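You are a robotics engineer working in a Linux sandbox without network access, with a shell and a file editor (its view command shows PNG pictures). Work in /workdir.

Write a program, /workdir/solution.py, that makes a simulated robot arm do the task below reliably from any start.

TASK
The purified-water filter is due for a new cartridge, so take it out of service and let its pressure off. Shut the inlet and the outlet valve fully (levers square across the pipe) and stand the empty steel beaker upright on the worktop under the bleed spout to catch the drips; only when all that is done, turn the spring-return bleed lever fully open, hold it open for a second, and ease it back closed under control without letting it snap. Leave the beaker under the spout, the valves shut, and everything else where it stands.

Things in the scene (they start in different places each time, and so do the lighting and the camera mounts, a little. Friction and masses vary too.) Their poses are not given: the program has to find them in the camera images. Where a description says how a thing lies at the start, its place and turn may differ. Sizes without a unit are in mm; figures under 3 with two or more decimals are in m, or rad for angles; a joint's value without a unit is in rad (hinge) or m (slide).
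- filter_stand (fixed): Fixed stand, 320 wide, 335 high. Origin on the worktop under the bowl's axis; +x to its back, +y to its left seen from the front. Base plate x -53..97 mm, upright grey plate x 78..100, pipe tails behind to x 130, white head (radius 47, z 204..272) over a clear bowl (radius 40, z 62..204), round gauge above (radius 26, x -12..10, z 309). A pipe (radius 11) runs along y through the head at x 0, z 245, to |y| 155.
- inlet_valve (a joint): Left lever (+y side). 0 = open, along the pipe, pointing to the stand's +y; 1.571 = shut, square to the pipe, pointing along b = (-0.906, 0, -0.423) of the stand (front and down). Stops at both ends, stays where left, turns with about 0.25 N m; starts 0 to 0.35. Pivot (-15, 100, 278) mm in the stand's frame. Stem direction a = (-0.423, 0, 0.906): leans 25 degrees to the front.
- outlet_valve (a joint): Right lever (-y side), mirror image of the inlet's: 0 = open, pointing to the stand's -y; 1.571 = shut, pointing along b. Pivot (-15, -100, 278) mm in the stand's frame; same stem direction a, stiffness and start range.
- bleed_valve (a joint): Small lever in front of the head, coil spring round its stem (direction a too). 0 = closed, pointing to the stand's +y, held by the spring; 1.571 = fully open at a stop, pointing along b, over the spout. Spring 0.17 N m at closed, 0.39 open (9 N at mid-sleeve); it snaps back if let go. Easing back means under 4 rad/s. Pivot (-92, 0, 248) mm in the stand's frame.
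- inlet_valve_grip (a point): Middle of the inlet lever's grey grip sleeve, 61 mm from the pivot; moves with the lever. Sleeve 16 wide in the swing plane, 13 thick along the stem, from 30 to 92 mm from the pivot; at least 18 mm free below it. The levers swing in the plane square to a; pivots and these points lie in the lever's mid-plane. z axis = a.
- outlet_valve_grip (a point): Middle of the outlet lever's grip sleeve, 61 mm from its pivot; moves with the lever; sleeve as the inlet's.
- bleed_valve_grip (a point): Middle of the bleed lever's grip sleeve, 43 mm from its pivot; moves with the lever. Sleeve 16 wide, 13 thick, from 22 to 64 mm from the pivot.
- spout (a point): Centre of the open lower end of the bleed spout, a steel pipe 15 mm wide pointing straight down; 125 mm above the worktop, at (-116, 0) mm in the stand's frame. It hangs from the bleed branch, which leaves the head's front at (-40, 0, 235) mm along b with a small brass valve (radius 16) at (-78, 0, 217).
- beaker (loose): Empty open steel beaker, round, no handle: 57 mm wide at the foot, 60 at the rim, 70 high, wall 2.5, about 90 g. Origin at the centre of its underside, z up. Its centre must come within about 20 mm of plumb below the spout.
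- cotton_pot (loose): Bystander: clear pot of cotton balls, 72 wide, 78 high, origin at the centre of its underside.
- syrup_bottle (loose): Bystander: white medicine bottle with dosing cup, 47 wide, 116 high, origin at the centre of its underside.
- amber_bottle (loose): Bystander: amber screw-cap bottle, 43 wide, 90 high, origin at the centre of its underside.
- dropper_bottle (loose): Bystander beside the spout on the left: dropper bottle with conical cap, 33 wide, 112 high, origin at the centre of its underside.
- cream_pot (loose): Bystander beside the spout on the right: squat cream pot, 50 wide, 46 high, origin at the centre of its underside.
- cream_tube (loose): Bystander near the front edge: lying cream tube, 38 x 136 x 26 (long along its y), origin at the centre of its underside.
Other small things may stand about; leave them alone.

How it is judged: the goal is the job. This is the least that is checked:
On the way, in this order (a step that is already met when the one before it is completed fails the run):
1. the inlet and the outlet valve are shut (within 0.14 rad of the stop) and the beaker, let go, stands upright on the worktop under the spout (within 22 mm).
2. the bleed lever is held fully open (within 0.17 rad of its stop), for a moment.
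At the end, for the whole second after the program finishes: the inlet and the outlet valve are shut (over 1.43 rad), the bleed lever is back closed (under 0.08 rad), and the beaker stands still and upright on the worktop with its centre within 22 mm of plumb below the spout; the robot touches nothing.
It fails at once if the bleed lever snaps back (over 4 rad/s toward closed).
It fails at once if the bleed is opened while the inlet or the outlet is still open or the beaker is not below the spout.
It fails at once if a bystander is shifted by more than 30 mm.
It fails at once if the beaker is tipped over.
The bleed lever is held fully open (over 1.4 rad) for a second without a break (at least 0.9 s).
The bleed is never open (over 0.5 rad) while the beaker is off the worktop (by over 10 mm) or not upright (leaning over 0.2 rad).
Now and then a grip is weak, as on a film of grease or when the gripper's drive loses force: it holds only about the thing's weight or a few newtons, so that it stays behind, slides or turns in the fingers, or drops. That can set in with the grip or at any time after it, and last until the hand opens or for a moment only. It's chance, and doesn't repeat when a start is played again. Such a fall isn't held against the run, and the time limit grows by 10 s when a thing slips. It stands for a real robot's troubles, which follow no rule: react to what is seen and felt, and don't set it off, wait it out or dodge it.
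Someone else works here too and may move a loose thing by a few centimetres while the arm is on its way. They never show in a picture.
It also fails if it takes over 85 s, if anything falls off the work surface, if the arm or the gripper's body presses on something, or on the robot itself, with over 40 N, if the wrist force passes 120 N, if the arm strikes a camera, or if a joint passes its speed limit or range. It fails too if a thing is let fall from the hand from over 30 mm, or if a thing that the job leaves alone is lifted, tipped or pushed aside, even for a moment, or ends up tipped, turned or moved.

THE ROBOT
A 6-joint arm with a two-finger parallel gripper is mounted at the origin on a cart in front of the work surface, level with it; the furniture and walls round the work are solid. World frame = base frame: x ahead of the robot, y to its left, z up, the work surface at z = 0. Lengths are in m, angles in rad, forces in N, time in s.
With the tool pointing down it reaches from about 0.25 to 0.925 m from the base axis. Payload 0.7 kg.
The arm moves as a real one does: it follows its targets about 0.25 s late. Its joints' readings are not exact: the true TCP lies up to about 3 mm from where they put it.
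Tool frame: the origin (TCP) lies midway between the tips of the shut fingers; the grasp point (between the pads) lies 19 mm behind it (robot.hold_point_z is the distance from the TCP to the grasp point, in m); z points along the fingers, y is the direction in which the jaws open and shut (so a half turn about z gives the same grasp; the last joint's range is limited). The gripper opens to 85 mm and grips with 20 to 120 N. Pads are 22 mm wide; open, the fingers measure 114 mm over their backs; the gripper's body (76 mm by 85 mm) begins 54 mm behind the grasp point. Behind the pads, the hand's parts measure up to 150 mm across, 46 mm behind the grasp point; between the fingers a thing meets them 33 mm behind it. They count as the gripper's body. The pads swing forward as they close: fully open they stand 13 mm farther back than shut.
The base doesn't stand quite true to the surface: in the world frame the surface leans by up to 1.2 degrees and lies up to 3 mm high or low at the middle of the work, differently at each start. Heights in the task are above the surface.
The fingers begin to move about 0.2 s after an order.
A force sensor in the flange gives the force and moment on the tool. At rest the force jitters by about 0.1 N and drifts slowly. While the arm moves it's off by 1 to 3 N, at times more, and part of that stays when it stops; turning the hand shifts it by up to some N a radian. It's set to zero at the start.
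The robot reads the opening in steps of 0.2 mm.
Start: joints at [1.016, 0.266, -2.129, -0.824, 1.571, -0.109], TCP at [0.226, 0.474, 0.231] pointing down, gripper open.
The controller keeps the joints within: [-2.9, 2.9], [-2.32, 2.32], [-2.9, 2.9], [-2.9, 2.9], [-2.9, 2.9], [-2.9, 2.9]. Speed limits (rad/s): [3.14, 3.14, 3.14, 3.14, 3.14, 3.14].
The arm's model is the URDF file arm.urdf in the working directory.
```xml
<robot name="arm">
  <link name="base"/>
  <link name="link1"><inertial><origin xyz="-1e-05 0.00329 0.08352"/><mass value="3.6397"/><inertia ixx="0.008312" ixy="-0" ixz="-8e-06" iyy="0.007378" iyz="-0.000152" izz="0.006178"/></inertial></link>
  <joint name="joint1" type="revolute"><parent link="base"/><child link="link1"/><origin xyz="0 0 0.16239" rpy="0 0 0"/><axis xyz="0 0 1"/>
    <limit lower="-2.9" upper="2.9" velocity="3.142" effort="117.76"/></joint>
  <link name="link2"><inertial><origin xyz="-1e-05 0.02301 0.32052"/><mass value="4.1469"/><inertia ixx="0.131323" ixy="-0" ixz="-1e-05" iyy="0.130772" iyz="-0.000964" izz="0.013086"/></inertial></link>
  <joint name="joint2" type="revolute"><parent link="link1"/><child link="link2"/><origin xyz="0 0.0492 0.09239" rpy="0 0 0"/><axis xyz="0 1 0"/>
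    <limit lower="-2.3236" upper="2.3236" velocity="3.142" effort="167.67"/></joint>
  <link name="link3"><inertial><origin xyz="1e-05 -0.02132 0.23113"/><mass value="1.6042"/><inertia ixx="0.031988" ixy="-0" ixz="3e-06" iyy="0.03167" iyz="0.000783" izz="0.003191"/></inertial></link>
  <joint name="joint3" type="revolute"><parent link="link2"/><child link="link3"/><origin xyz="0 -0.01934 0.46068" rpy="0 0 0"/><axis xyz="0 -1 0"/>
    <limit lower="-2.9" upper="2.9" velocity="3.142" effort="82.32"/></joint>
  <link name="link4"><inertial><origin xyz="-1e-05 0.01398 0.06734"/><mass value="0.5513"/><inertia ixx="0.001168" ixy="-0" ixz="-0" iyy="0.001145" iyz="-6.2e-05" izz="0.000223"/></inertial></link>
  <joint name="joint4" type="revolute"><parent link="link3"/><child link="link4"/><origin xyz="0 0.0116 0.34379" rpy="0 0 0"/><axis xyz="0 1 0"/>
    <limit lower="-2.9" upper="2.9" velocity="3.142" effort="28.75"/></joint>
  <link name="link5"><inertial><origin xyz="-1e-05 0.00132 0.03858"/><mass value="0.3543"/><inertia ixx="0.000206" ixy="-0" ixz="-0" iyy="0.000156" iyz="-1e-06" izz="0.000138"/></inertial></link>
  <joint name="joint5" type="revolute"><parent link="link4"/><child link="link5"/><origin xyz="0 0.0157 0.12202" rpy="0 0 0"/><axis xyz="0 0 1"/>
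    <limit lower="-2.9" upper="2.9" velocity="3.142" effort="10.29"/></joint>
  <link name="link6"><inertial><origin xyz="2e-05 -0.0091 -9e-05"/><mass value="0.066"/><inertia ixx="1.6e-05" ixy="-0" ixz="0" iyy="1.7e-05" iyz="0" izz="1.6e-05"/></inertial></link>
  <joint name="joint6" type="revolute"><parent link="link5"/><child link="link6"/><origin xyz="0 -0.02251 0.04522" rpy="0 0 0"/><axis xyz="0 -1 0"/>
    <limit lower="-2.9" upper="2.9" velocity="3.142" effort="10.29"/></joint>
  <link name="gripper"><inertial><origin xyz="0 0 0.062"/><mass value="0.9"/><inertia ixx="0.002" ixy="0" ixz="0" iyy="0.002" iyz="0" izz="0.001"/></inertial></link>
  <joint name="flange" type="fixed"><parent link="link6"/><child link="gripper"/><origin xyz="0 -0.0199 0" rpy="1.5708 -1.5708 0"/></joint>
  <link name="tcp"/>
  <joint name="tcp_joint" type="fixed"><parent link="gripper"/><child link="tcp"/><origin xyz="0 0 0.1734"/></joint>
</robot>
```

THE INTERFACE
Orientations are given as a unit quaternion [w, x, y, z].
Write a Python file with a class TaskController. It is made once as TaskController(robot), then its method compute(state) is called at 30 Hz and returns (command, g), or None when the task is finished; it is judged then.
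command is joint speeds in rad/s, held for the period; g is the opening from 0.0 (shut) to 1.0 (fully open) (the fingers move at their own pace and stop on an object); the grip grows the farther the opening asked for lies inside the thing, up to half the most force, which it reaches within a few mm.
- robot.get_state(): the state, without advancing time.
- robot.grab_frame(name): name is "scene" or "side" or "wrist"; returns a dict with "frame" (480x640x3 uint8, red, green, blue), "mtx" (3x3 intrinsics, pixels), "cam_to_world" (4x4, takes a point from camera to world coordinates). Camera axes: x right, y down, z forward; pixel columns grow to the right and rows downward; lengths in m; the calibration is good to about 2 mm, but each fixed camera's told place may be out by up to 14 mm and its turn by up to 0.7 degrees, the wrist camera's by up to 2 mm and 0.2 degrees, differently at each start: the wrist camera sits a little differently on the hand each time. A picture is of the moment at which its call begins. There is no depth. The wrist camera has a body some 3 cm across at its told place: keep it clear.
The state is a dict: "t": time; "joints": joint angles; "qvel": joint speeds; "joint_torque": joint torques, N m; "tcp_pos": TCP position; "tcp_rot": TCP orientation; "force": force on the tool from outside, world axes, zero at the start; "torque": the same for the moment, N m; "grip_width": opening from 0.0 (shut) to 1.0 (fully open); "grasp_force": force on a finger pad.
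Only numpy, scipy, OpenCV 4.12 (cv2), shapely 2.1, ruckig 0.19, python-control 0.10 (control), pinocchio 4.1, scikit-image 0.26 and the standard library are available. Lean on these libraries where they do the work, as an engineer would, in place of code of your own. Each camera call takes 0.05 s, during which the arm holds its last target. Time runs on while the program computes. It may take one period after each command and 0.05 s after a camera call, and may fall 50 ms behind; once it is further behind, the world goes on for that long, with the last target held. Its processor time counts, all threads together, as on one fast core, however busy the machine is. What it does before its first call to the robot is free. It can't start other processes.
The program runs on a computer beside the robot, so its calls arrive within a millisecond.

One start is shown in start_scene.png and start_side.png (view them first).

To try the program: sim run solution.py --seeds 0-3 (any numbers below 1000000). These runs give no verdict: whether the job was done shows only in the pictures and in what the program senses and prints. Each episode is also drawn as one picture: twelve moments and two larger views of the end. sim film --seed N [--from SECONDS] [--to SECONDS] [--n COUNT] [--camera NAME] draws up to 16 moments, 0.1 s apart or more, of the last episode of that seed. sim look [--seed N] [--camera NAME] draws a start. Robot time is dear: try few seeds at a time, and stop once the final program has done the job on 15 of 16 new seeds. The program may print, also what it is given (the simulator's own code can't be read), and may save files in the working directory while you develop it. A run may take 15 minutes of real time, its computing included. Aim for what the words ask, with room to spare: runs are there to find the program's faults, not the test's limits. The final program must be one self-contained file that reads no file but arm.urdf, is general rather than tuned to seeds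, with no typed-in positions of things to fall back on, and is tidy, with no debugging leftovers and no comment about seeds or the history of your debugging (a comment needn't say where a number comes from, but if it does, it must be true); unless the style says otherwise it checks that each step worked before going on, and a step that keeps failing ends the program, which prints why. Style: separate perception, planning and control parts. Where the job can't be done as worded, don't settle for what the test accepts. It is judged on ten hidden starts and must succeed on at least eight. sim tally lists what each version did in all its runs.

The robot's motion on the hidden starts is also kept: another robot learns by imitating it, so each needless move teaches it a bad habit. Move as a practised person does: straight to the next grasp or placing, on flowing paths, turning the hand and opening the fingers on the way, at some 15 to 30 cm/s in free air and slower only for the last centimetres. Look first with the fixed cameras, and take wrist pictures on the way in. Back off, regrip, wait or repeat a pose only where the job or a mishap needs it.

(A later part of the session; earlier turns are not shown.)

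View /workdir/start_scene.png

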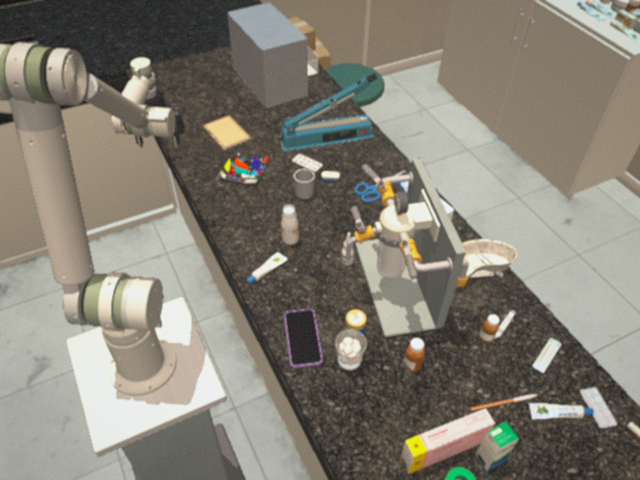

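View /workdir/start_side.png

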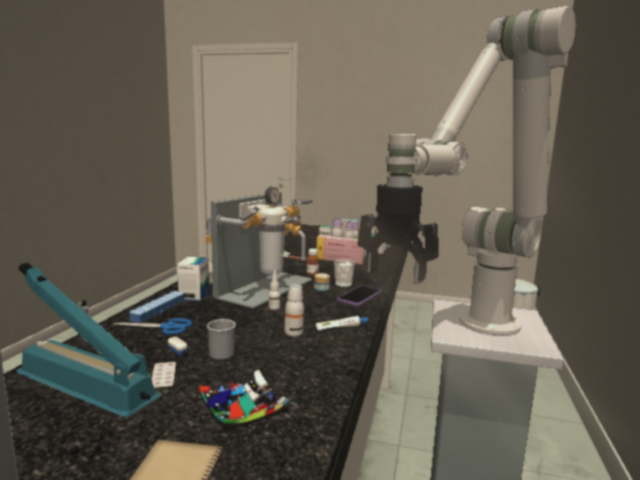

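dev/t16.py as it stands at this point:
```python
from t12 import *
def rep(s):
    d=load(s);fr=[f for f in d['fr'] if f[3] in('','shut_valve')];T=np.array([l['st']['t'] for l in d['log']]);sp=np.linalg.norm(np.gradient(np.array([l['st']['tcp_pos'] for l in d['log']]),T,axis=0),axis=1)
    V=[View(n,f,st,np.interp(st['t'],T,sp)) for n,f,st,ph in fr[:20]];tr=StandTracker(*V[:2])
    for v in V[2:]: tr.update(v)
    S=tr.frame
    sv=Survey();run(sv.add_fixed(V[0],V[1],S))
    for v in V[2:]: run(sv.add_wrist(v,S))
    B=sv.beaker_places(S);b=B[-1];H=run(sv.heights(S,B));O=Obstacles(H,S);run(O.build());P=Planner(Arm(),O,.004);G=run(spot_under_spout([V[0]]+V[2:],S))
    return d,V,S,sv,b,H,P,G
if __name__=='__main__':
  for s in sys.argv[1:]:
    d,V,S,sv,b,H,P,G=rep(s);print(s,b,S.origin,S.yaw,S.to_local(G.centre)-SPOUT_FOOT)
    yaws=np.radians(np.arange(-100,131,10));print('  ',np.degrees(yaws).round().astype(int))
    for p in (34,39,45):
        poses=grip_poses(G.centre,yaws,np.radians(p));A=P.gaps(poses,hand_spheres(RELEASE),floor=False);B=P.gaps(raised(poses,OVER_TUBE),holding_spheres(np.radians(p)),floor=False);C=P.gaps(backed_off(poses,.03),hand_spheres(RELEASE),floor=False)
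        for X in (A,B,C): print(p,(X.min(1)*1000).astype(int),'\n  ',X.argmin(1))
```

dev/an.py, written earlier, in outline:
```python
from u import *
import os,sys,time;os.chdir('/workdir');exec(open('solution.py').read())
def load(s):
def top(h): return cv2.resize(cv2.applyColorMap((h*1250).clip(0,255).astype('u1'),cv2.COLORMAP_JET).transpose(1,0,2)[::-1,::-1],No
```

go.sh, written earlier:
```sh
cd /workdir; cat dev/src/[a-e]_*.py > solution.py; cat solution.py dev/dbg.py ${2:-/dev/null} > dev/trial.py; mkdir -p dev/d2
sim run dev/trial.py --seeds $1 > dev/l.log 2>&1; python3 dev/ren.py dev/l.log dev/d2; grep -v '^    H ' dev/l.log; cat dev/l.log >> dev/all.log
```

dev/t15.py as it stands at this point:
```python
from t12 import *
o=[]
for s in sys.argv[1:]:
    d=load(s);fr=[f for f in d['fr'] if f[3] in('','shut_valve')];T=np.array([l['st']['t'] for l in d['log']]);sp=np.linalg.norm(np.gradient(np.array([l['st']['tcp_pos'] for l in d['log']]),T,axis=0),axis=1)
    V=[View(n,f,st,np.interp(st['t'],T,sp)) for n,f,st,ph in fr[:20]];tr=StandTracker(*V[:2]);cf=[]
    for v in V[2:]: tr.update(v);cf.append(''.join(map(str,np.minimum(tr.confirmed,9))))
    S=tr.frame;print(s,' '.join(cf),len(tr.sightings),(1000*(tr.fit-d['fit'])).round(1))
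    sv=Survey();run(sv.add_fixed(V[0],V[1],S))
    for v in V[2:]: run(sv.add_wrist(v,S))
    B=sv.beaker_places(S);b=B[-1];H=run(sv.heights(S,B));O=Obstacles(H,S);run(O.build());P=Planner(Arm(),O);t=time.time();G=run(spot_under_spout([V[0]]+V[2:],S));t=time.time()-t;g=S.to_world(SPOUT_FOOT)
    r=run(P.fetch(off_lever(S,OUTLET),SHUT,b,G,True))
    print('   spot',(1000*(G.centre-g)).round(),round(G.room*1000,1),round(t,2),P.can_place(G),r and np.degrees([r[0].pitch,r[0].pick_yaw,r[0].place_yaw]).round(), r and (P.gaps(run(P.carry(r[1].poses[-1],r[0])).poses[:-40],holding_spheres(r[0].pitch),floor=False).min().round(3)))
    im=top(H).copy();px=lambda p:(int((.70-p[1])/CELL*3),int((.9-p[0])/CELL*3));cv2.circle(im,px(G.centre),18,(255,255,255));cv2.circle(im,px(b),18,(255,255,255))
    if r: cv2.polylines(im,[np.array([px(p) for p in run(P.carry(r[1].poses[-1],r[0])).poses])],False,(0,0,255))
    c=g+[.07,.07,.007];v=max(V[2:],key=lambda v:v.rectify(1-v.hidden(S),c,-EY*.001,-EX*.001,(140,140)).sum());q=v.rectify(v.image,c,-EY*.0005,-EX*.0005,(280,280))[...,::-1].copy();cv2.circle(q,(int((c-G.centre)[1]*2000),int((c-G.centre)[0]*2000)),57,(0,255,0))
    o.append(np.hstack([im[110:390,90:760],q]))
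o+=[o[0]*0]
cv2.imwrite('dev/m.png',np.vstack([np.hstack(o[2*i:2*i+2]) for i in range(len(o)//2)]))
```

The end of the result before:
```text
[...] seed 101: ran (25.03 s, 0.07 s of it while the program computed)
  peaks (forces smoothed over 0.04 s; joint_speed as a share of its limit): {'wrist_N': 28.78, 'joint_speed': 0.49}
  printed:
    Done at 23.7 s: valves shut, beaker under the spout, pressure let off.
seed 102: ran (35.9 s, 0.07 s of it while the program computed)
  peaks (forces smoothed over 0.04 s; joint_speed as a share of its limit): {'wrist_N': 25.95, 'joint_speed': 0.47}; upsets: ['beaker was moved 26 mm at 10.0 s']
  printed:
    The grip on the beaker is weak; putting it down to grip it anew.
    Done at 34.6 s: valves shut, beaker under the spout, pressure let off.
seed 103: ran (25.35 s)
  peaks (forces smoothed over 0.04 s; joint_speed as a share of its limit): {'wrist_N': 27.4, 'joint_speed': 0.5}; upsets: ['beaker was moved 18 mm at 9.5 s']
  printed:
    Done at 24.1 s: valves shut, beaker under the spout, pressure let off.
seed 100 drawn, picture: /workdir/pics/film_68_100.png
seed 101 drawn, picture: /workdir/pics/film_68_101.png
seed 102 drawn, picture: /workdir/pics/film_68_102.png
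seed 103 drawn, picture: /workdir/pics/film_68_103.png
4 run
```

```bash
cd /workdir; bash dev/go.sh 100; cd dev; sed -i 's/Planner(Arm(),O)/Planner(Arm(),O,.004)/' t15.py; sed -i 's/r\[0\]))/r[0],-1))/g' t15.py; python3 t15.py 100; python3 t16.py 100; cd ..; sim film --seed 102 --from 11 --to 27 --n 16 --camera wrist
```

View /workdir/dev/m.png

View /workdir/pics/film_68_100.png

```text
seed 100: ran (10.1 s)
  peaks (forces smoothed over 0.04 s; joint_speed as a share of its limit): {'wrist_N': 32.82, 'joint_speed': 0.2}
  printed:
      stop inlet 1.495
      [0.17-4.32] shut_valve    
    Stopping at 8.7 s: there is no room to take the beaker and bring it under the spout.
seed 100 drawn, picture: /workdir/pics/film_69_100.png
1 run
100 000 000 000 000 000 100 100 200 200 300 400 501 601 701 701 701 701 701 11 [  1.7  -5.6 -20.8   5.7   0.3 -48.4]
   spot [8. 1. 0.] 9.1 0.14 False None None
100 [ 0.575  -0.285  -0.0004] [ 0.5942  0.1312 -0.0004] 0.3442337990866718 [ 0.0079 -0.0018 -0.    ]
   [-100  -90  -80  -70  -60  -50  -40  -30  -20  -10    0   10   20   30   40   50   60   70   80   90  100  110  120  130]
34 [-31 -44 -35 -40 -41 -26 -22 -19 -17 -25 -30 -31 -28 -22 -23 -21 -22 -25 -30 -25 -26 -41 -37 -34] 
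   [ 34  34  34  35  35  35  27  27  19 134 134 134 134 134  47   0   4   6  12  10  34  34  28  35]
34 [-26 -20 -15 -15 -15 -15  -9 -11 -14 -23 -28 -29 -27 -20 -22 -14 -16 -21 -29 -31 -26 -28 -33 -28] 
   [ 19  17  30  31  31  31  31  19 164 164 164 164 164 164  77   0   4  12  12  14  14  22  28  28]
34 [-32 -40 -34 -39 -39 -26 -27 -30 -20 -30 -36 -38 -35 -28 -23  -8 -13 -20 -26 -25 -26 -39 -31 -33] 
   [ 30  30  30  31  31  31  19  19 134 134 134 134 134 134  47  47   0   0  18  26  30  30  30  31]
39 [-32 -36 -33 -36 -36 -26 -20 -17 -16 -18 -22 -24 -21 -16 -18 -21 -22 -27 -29 -25 -25 -36 -39 -35] 
   [ 34  34  34  35  35  35  27  27  19 134 134 134 134  47  47   0   4  12  12  10  34  34  28  28]
39 [-25 -20 -12  -9  -9  -9  -5  -7  -9 -15 -20 -21 -19 -17 -14 -14 -16 -22 -28 -31 -25 -27 -35 -31] 
   [ 19  19  17  31  31  31  31  19  19 164 164 164 164  77  77   0   4  12  12  14  14  28  28  28]
39 [-31 -32 -30 -32 -32 -26 -23 -29 -20 -22 -28 -30 -27 -20 -20  -4 -14 -21 -25 -26 -25 -32 -29 -31] 
   [ 30  30  30  31  31  31  19  19  17 134 134 134 134 134  47   0   0   0   2   8  30  30  30  31]
45 [-27 -27 -27 -27 -27 -25 -14 -14 -15 -10 -12 -14 -11 -14 -16 -21 -23 -29 -29 -24 -25 -30 -34 -31] 
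   [ 34  34  34  35  35  35  27  27  19  19 134 134 134  47   0   0   4  12  14  10  24  22  28  28]
45 [-24 -20 -13  -9  -5  -2  -1  -3  -5  -4  -9 -10 -11 -11 -13 -14 -16 -22 -27 -31 -24 -27 -32 -31] 
   [ 19  19  17  46  43  31  47  19  19 164 164 164  77  77   0   0   4  12  14  14  14  28  28  28]
45 [-30 -24 -22 -22 -23 -21 -19 -25 -20 -11 -17 -18 -16 -16  -8  -7 -15 -22 -26 -27 -21 -29 -32 -26] 
   [ 19  45  30  31  43  31  19  19  19 134 134 134 134  47  47   0   0   0   4  12  14  20  28  28]
picture: /workdir/pics/part_1_102.png
```

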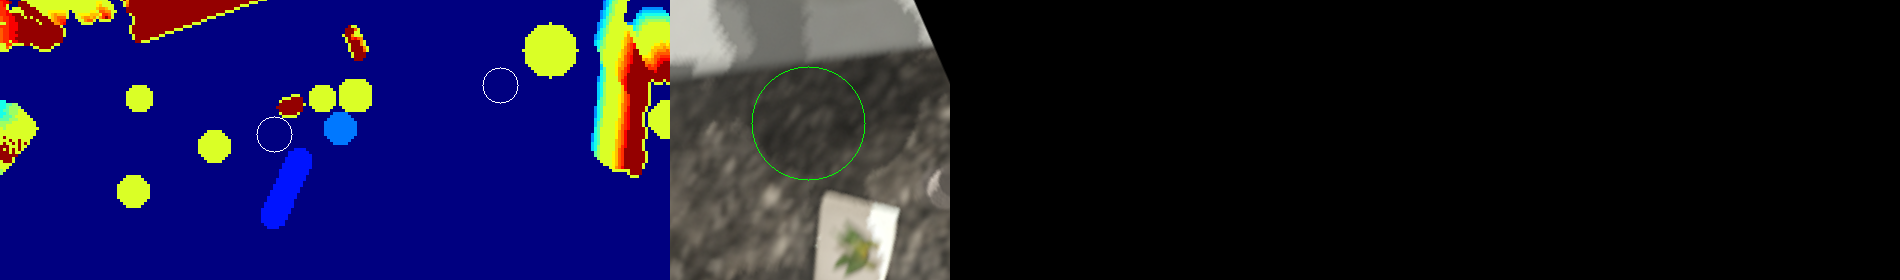

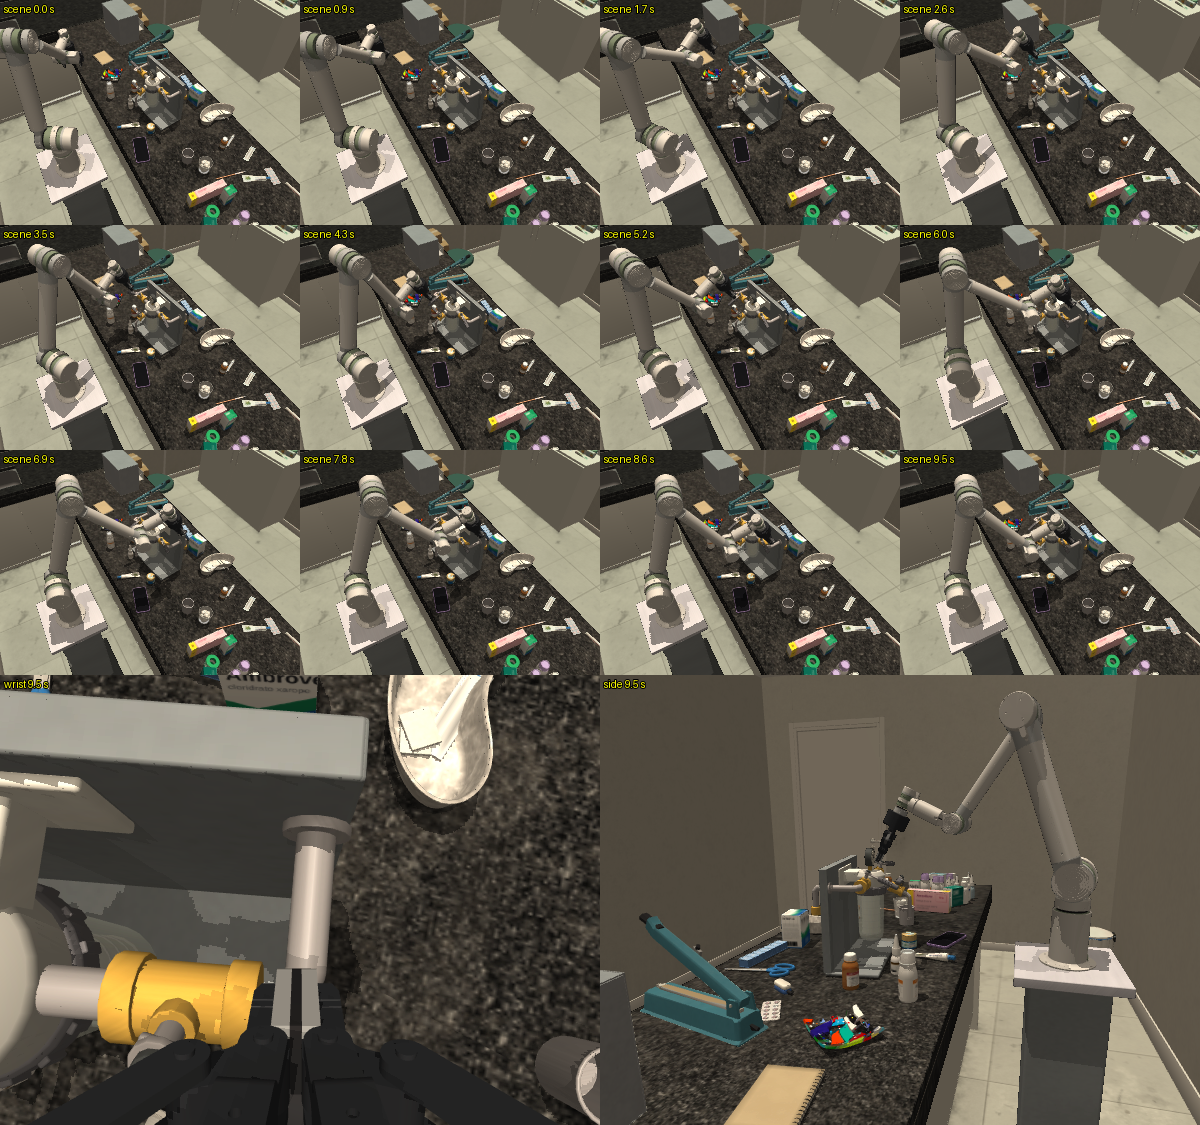

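```bash
cd /workdir/dev; cat > t24.py <<'E'
from an import *
d=load(sys.argv[1]);fr=[f for f in d['fr'] if f[3] in('','shut_valve')];T=np.array([l['st']['t'] for l in d['log']]);sp=np.linalg.norm(np.gradient(np.array([l['st']['tcp_pos'] for l in d['log']]),T,axis=0),axis=1)
V=[View(n,f,st,np.interp(st['t'],T,sp)) for n,f,st,ph in fr[:22]];tr=StandTracker(*V[:2]);o=[];print(tr.fit.round(3))
def draw(v,S,sg=()):
    im=v.image[...,::-1].copy()
    for p in v.project(S.to_world(tr.CAPS if v.on_hand else BRASS_BODIES)): cv2.circle(im,tuple(p.astype(int)),12 if v.on_hand else 4,(0,0,255),2 if v.on_hand else 1)
    for i,e,r,b in sg: cv2.drawMarker(im,tuple(v.project(e+r*.2).astype(int)),(0,255,0),0,20,2)
    return cv2.resize(im if v.on_hand else im[120:300,220:460],(480,360),interpolation=cv2.INTER_AREA)
o=[draw(v,tr.frame) for v in V[:2]]
for k,v in enumerate(V[2:]):
    n=len(tr.sightings);S=tr.frame;tr.update(v);print(k,tr.fit.round(3),tr.confirmed)
    if k>=4: o.append(draw(v,S,tr.sightings[n:]))
o+=[o[0]*0]*4
cv2.imwrite('dev/m.png',np.vstack([np.hstack(o[i*4:i*4+4]) for i in range(min(4,len(o)//4))]))
E
python3 t24.py 100
```

View /workdir/dev/m.png

View /workdir/pics/part_1_102.png

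```text
[0.57  0.122 0.26  0.    0.    0.2  ]
0 [0.57  0.122 0.26  0.    0.    0.2  ] [0 0 0]
1 [0.57  0.122 0.26  0.    0.    0.2  ] [0 0 0]
2 [0.57  0.122 0.26  0.    0.    0.2  ] [0 0 0]
3 [0.57  0.122 0.26  0.    0.    0.2  ] [0 0 0]
4 [0.57  0.122 0.26  0.    0.    0.2  ] [0 0 0]
5 [ 0.563  0.104  0.261  0.    -0.     0.217] [1 0 0]
6 [ 0.565  0.119  0.261  0.    -0.     0.21 ] [1 0 0]
7 [ 0.564  0.122  0.261  0.    -0.     0.211] [2 0 0]
8 [ 0.564  0.122  0.261  0.    -0.     0.211] [2 0 0]
9 [ 0.562  0.122  0.259 -0.    -0.     0.213] [3 0 0]
10 [ 0.562  0.122  0.259 -0.    -0.     0.214] [4 0 0]
11 [ 0.575  0.125  0.257 -0.    -0.001  0.346] [5 0 1]
12 [ 0.575  0.125  0.257 -0.    -0.001  0.346] [6 0 1]
13 [ 0.575  0.125  0.258 -0.002 -0.001  0.338] [7 0 1]
14 [ 0.575  0.125  0.258 -0.002 -0.001  0.338] [7 0 1]
15 [ 0.575  0.125  0.258 -0.002 -0.001  0.338] [7 0 1]
16 [ 0.575  0.125  0.258 -0.002 -0.001  0.338] [7 0 1]
17 [ 0.575  0.125  0.26  -0.004 -0.002  0.344] [7 0 1]
18 [ 0.575  0.125  0.26  -0.004 -0.002  0.344] [7 0 1]
19 [ 0.575  0.127  0.265 -0.007 -0.002  0.359] [7 0 1]
```

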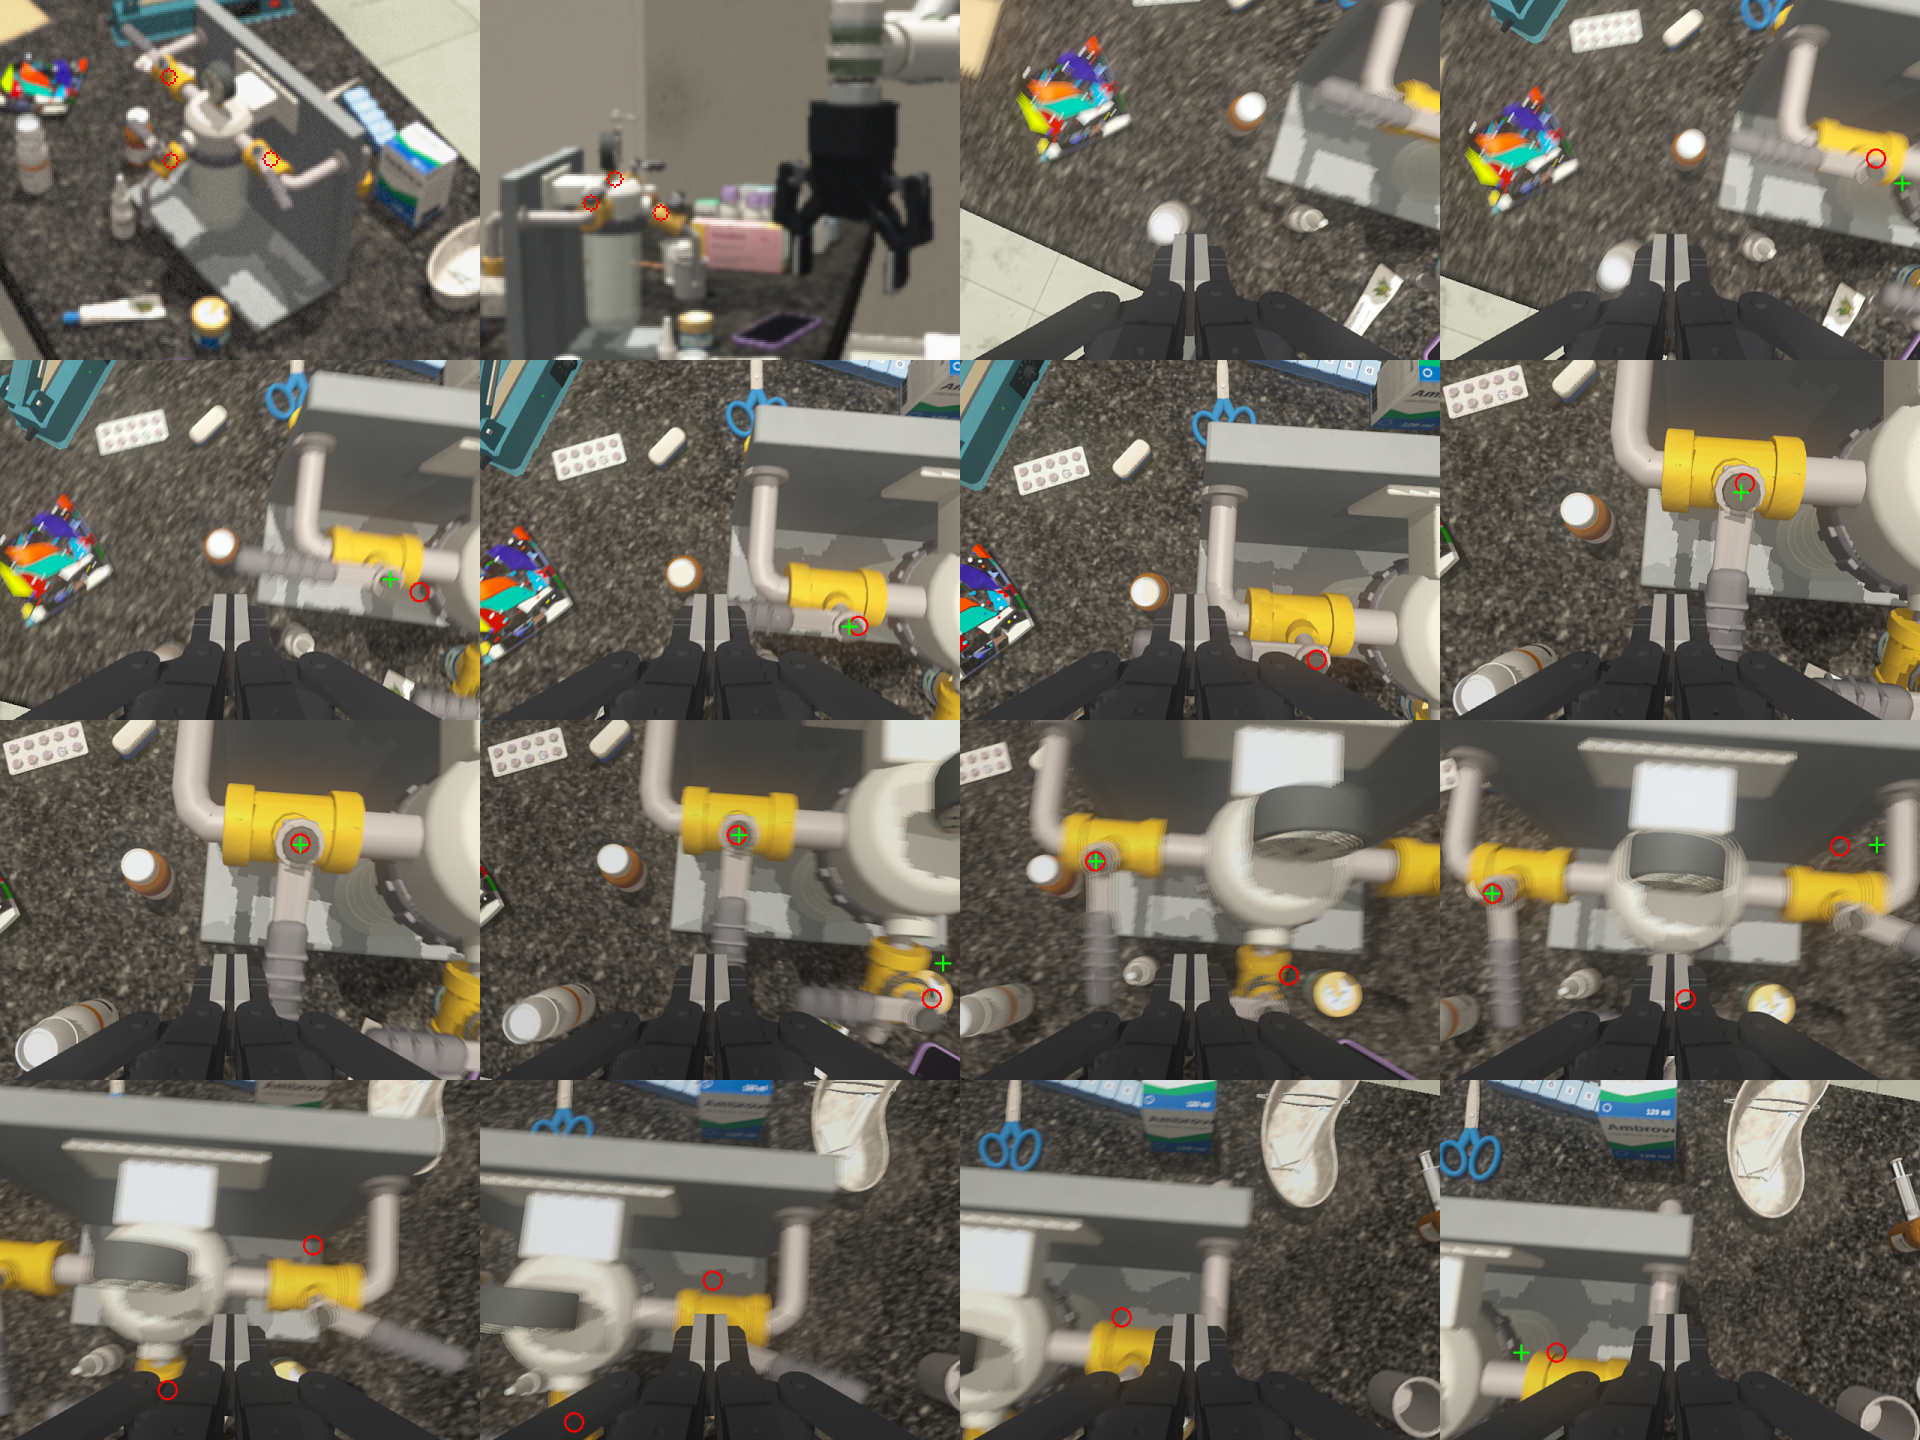

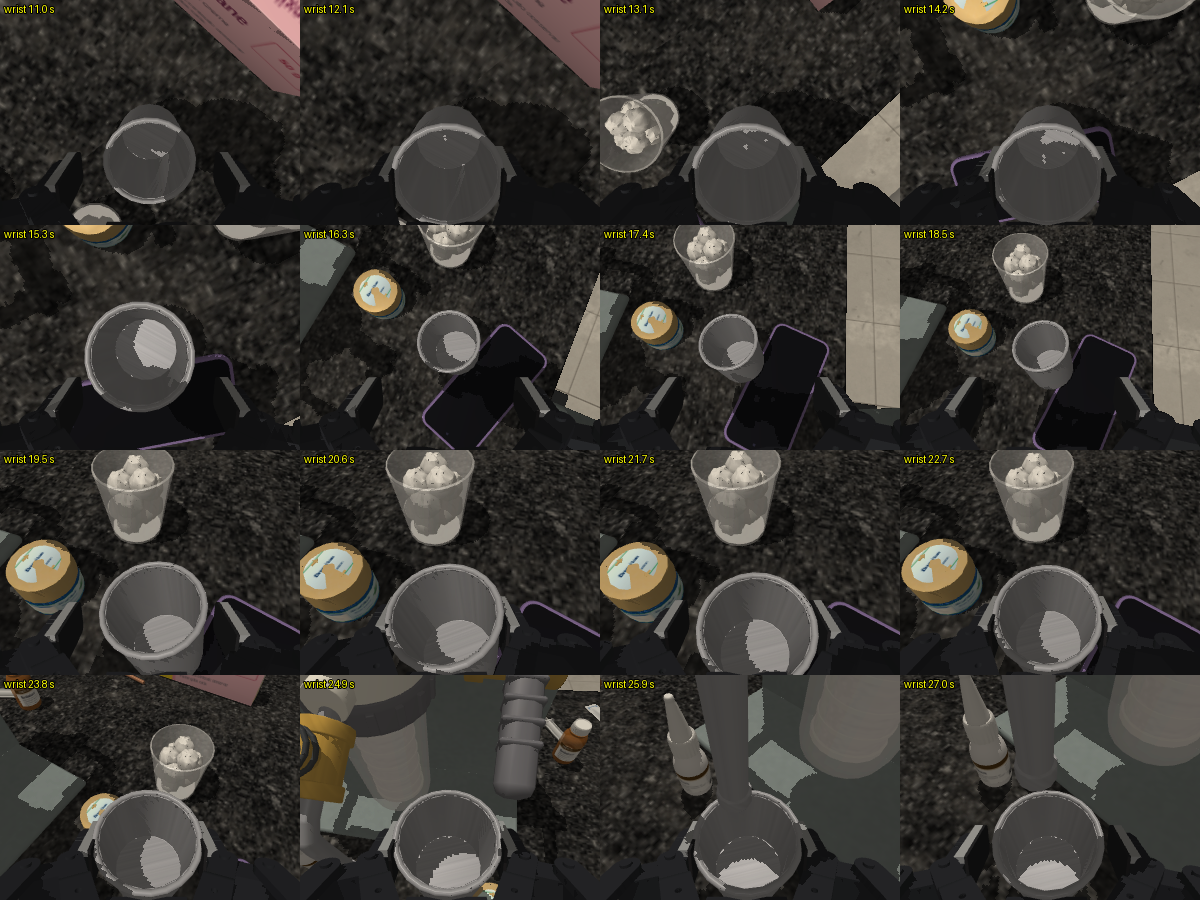

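```bash
cd /workdir; bash dev/go.sh 102; cd dev; cat > t25.py <<'E'
from an import *
np.set_printoptions(suppress=True,linewidth=200)
E=[]
for s in '0 1 2 3 4 5 6 7 11 13 25 102'.split():
    d=load(s);S=d['S'];fr=[f for f in d['fr'] if f[3] in('','shut_valve')];T=np.array([l['st']['t'] for l in d['log']]);sp=np.linalg.norm(np.gradient(np.array([l['st']['tcp_pos'] for l in d['log']]),T,axis=0),axis=1)
    V=[View(n,f,st,np.interp(st['t'],T,sp)) for n,f,st,ph in fr[2:]];e=[]
    for v in V:
        ins=1-v.hand(-.002)
        for k,body in enumerate(S.to_world(BRASS_BODIES[:2])):
            if not v.shows(body,20): continue
            sight=body-v.camera.origin;sight/=np.linalg.norm(sight);ac=np.cross(sight,S.rotation@EY);ac/=np.linalg.norm(ac);al=np.cross(ac,sight);step=.001;h=60
            plane=body-h*step*(ac+al),step*ac,step*al,(2*h+1,)*2
            br=cv2.morphologyEx(yellow(v.rectify(v.image,*plane)).astype('u1'),cv2.MORPH_OPEN,disc(1))
            n,lab,st,_=cv2.connectedComponentsWithStats(cv2.dilate(br,disc(4)))
            if n<2: continue
            blob=(lab==1+st[1:,4].argmax())*br;hull=cv2.convexHull(cv2.findNonZero(blob));m=cv2.moments(hull);(c,sz,ang)=cv2.minAreaRect(hull)
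            area=cv2.dilate(cv2.fillConvexPoly(np.zeros_like(br),hull,1),disc(2));ok=v.rectify(ins,*plane)[area>0].min()>0
            if ok: e.append([k,m['m10']/m['m00']-h,m['m01']/m['m00']-h,m['m00'],min(sz),max(sz),v.blur*1000,sight@S.rotation[:,1],sight@S.rotation@SQUARE])
    E+=e;e=np.array(e);print(s,len(e),(e[:,0]==1).sum(),e[:,1:6].mean(0).round(1),e[:,1:6].std(0).round(1),abs(e[:,1:3]).max(0).round(1))
E=np.array(E);print(E[:,3].min(),E[:,3].max())
for j in (1,2): A=np.c_[np.ones(len(E)),E[:,7],E[:,8],E[:,0]];c=np.linalg.lstsq(A,E[:,j],rcond=None)[0];print(c.round(2),(A@c-E[:,j]).std())
E
python3 t25.py; python3 t15.py 102
```

View /workdir/dev/m.png

```text
seed 102: ran (28.82 s)
  peaks (forces smoothed over 0.04 s; joint_speed as a share of its limit): {'wrist_N': 23.88, 'joint_speed': 0.46}; upsets: ['beaker was moved 26 mm at 9.9 s']
  printed:
      stop inlet 1.575
      [0.17-4.80] shut_valve    
      stop outlet 1.555
      [4.80-8.60] shut_valve  [ 0.5284 -0.3794 -0.0062]  
      [8.60-11.40] reach there [ 0.5025 -0.3701 -0.0083] [ 85. -55. -30.] 
      [11.40-14.78] carry placed [ 0.4191 -0.1254  0.0033]  
      [15.05-17.07] find_beaker_again  [ 0.4437 -0.1375 -0.0103]  
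      [18.30-20.42] reach there [ 0.4377 -0.13    0.004 ] [ 39. -75.  40.] 
    The grip on the beaker is weak; putting it down to grip it anew.
      [20.42-21.58] carry slipped [ 0.4378 -0.1418 -0.0023]  
      [21.85-22.50] slide_back_on True [ 0.4359 -0.1348  0.0015]  
    The grip on the beaker is weak; putting it down to grip it anew.
      [22.50-25.75] carry slipped [ 0.5637 -0.0933 -0.0047]  
      [26.02-26.27] slide_back_on False [ 0.5454 -0.1177 -0.0072]  
      [26.27-26.35] find_beaker_again  [ 0.544  -0.1167 -0.0064]  
    Stopping at 27.4 s: there is no room to take the beaker and bring it under the spout.
seed 102 drawn, picture: /workdir/pics/film_70_102.png
1 run
0 8 3 [   1.3    0.7 2119.6   35.7   63.5] [  0.8   0.9 122.6   1.4   1.8] [2.6 1.7]
1 11 3 [   0.8   -1.  2139.    36.2   63. ] [  0.9   1.2 111.2   0.7   1.1] [2.9 3.8]
2 9 3 [   2.     0.2 2084.1   36.2   63.9] [  1.5   2.  167.    0.9   1.5] [5.2 4.2]
3 10 3 [   2.1   -0.4 2137.6   36.4   63.7] [  1.1   2.1 188.    1.    1.3] [5.  5.5]
4 11 3 [   1.1   -0.7 2152.3   36.5   63.1] [  0.6   1.2 105.9   0.6   0.9] [2.5 3.4]
5 9 3 [   1.9   -0.4 2062.8   35.7   63.6] [  1.2   1.9 169.9   1.3   1.9] [4.7 4.2]
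6 10 3 [   0.5    0.  2180.    36.3   63.9] [  0.9   1.  114.4   1.3   0.9] [2.  1.6]
7 12 4 [   1.     0.6 2287.5   38.7   65.4] [  3.4   3.  446.6   8.    3.9] [9.8 8.9]
11 11 3 [   2.9   -2.3 2052.3   36.3   63.1] [  2.1   2.2 187.8   0.9   1.1] [7.5 7.7]
13 12 4 [   1.5   -0.  2094.7   36.2   63.6] [  1.2   1.7 170.6   0.9   1.3] [4.3 4.2]
25 12 4 [   1.6   -0.9 2049.    36.4   63.2] [  1.5   2.4 214.7   0.9   1.1] [4.8 6.6]
102 12 4 [   1.8   -0.7 2053.    36.    63.6] [  1.5   2.4 215.7   1.1   1.5] [5.4 6.4]
1609.5 3678.5
[ 1.12 -3.92 -0.27  0.47] 1.431212128535512
[-0.14  4.97 -2.04  1.77] 1.612502189915861
102 000 000 000 000 000 000 000 100 200 300 400 500 601 702 812 822 832 842 14 [ 0.  -0.  -0.   0.1 -0.   0. ]
   spot [0. 0. 0.] 31.5 0.09 True None None
```

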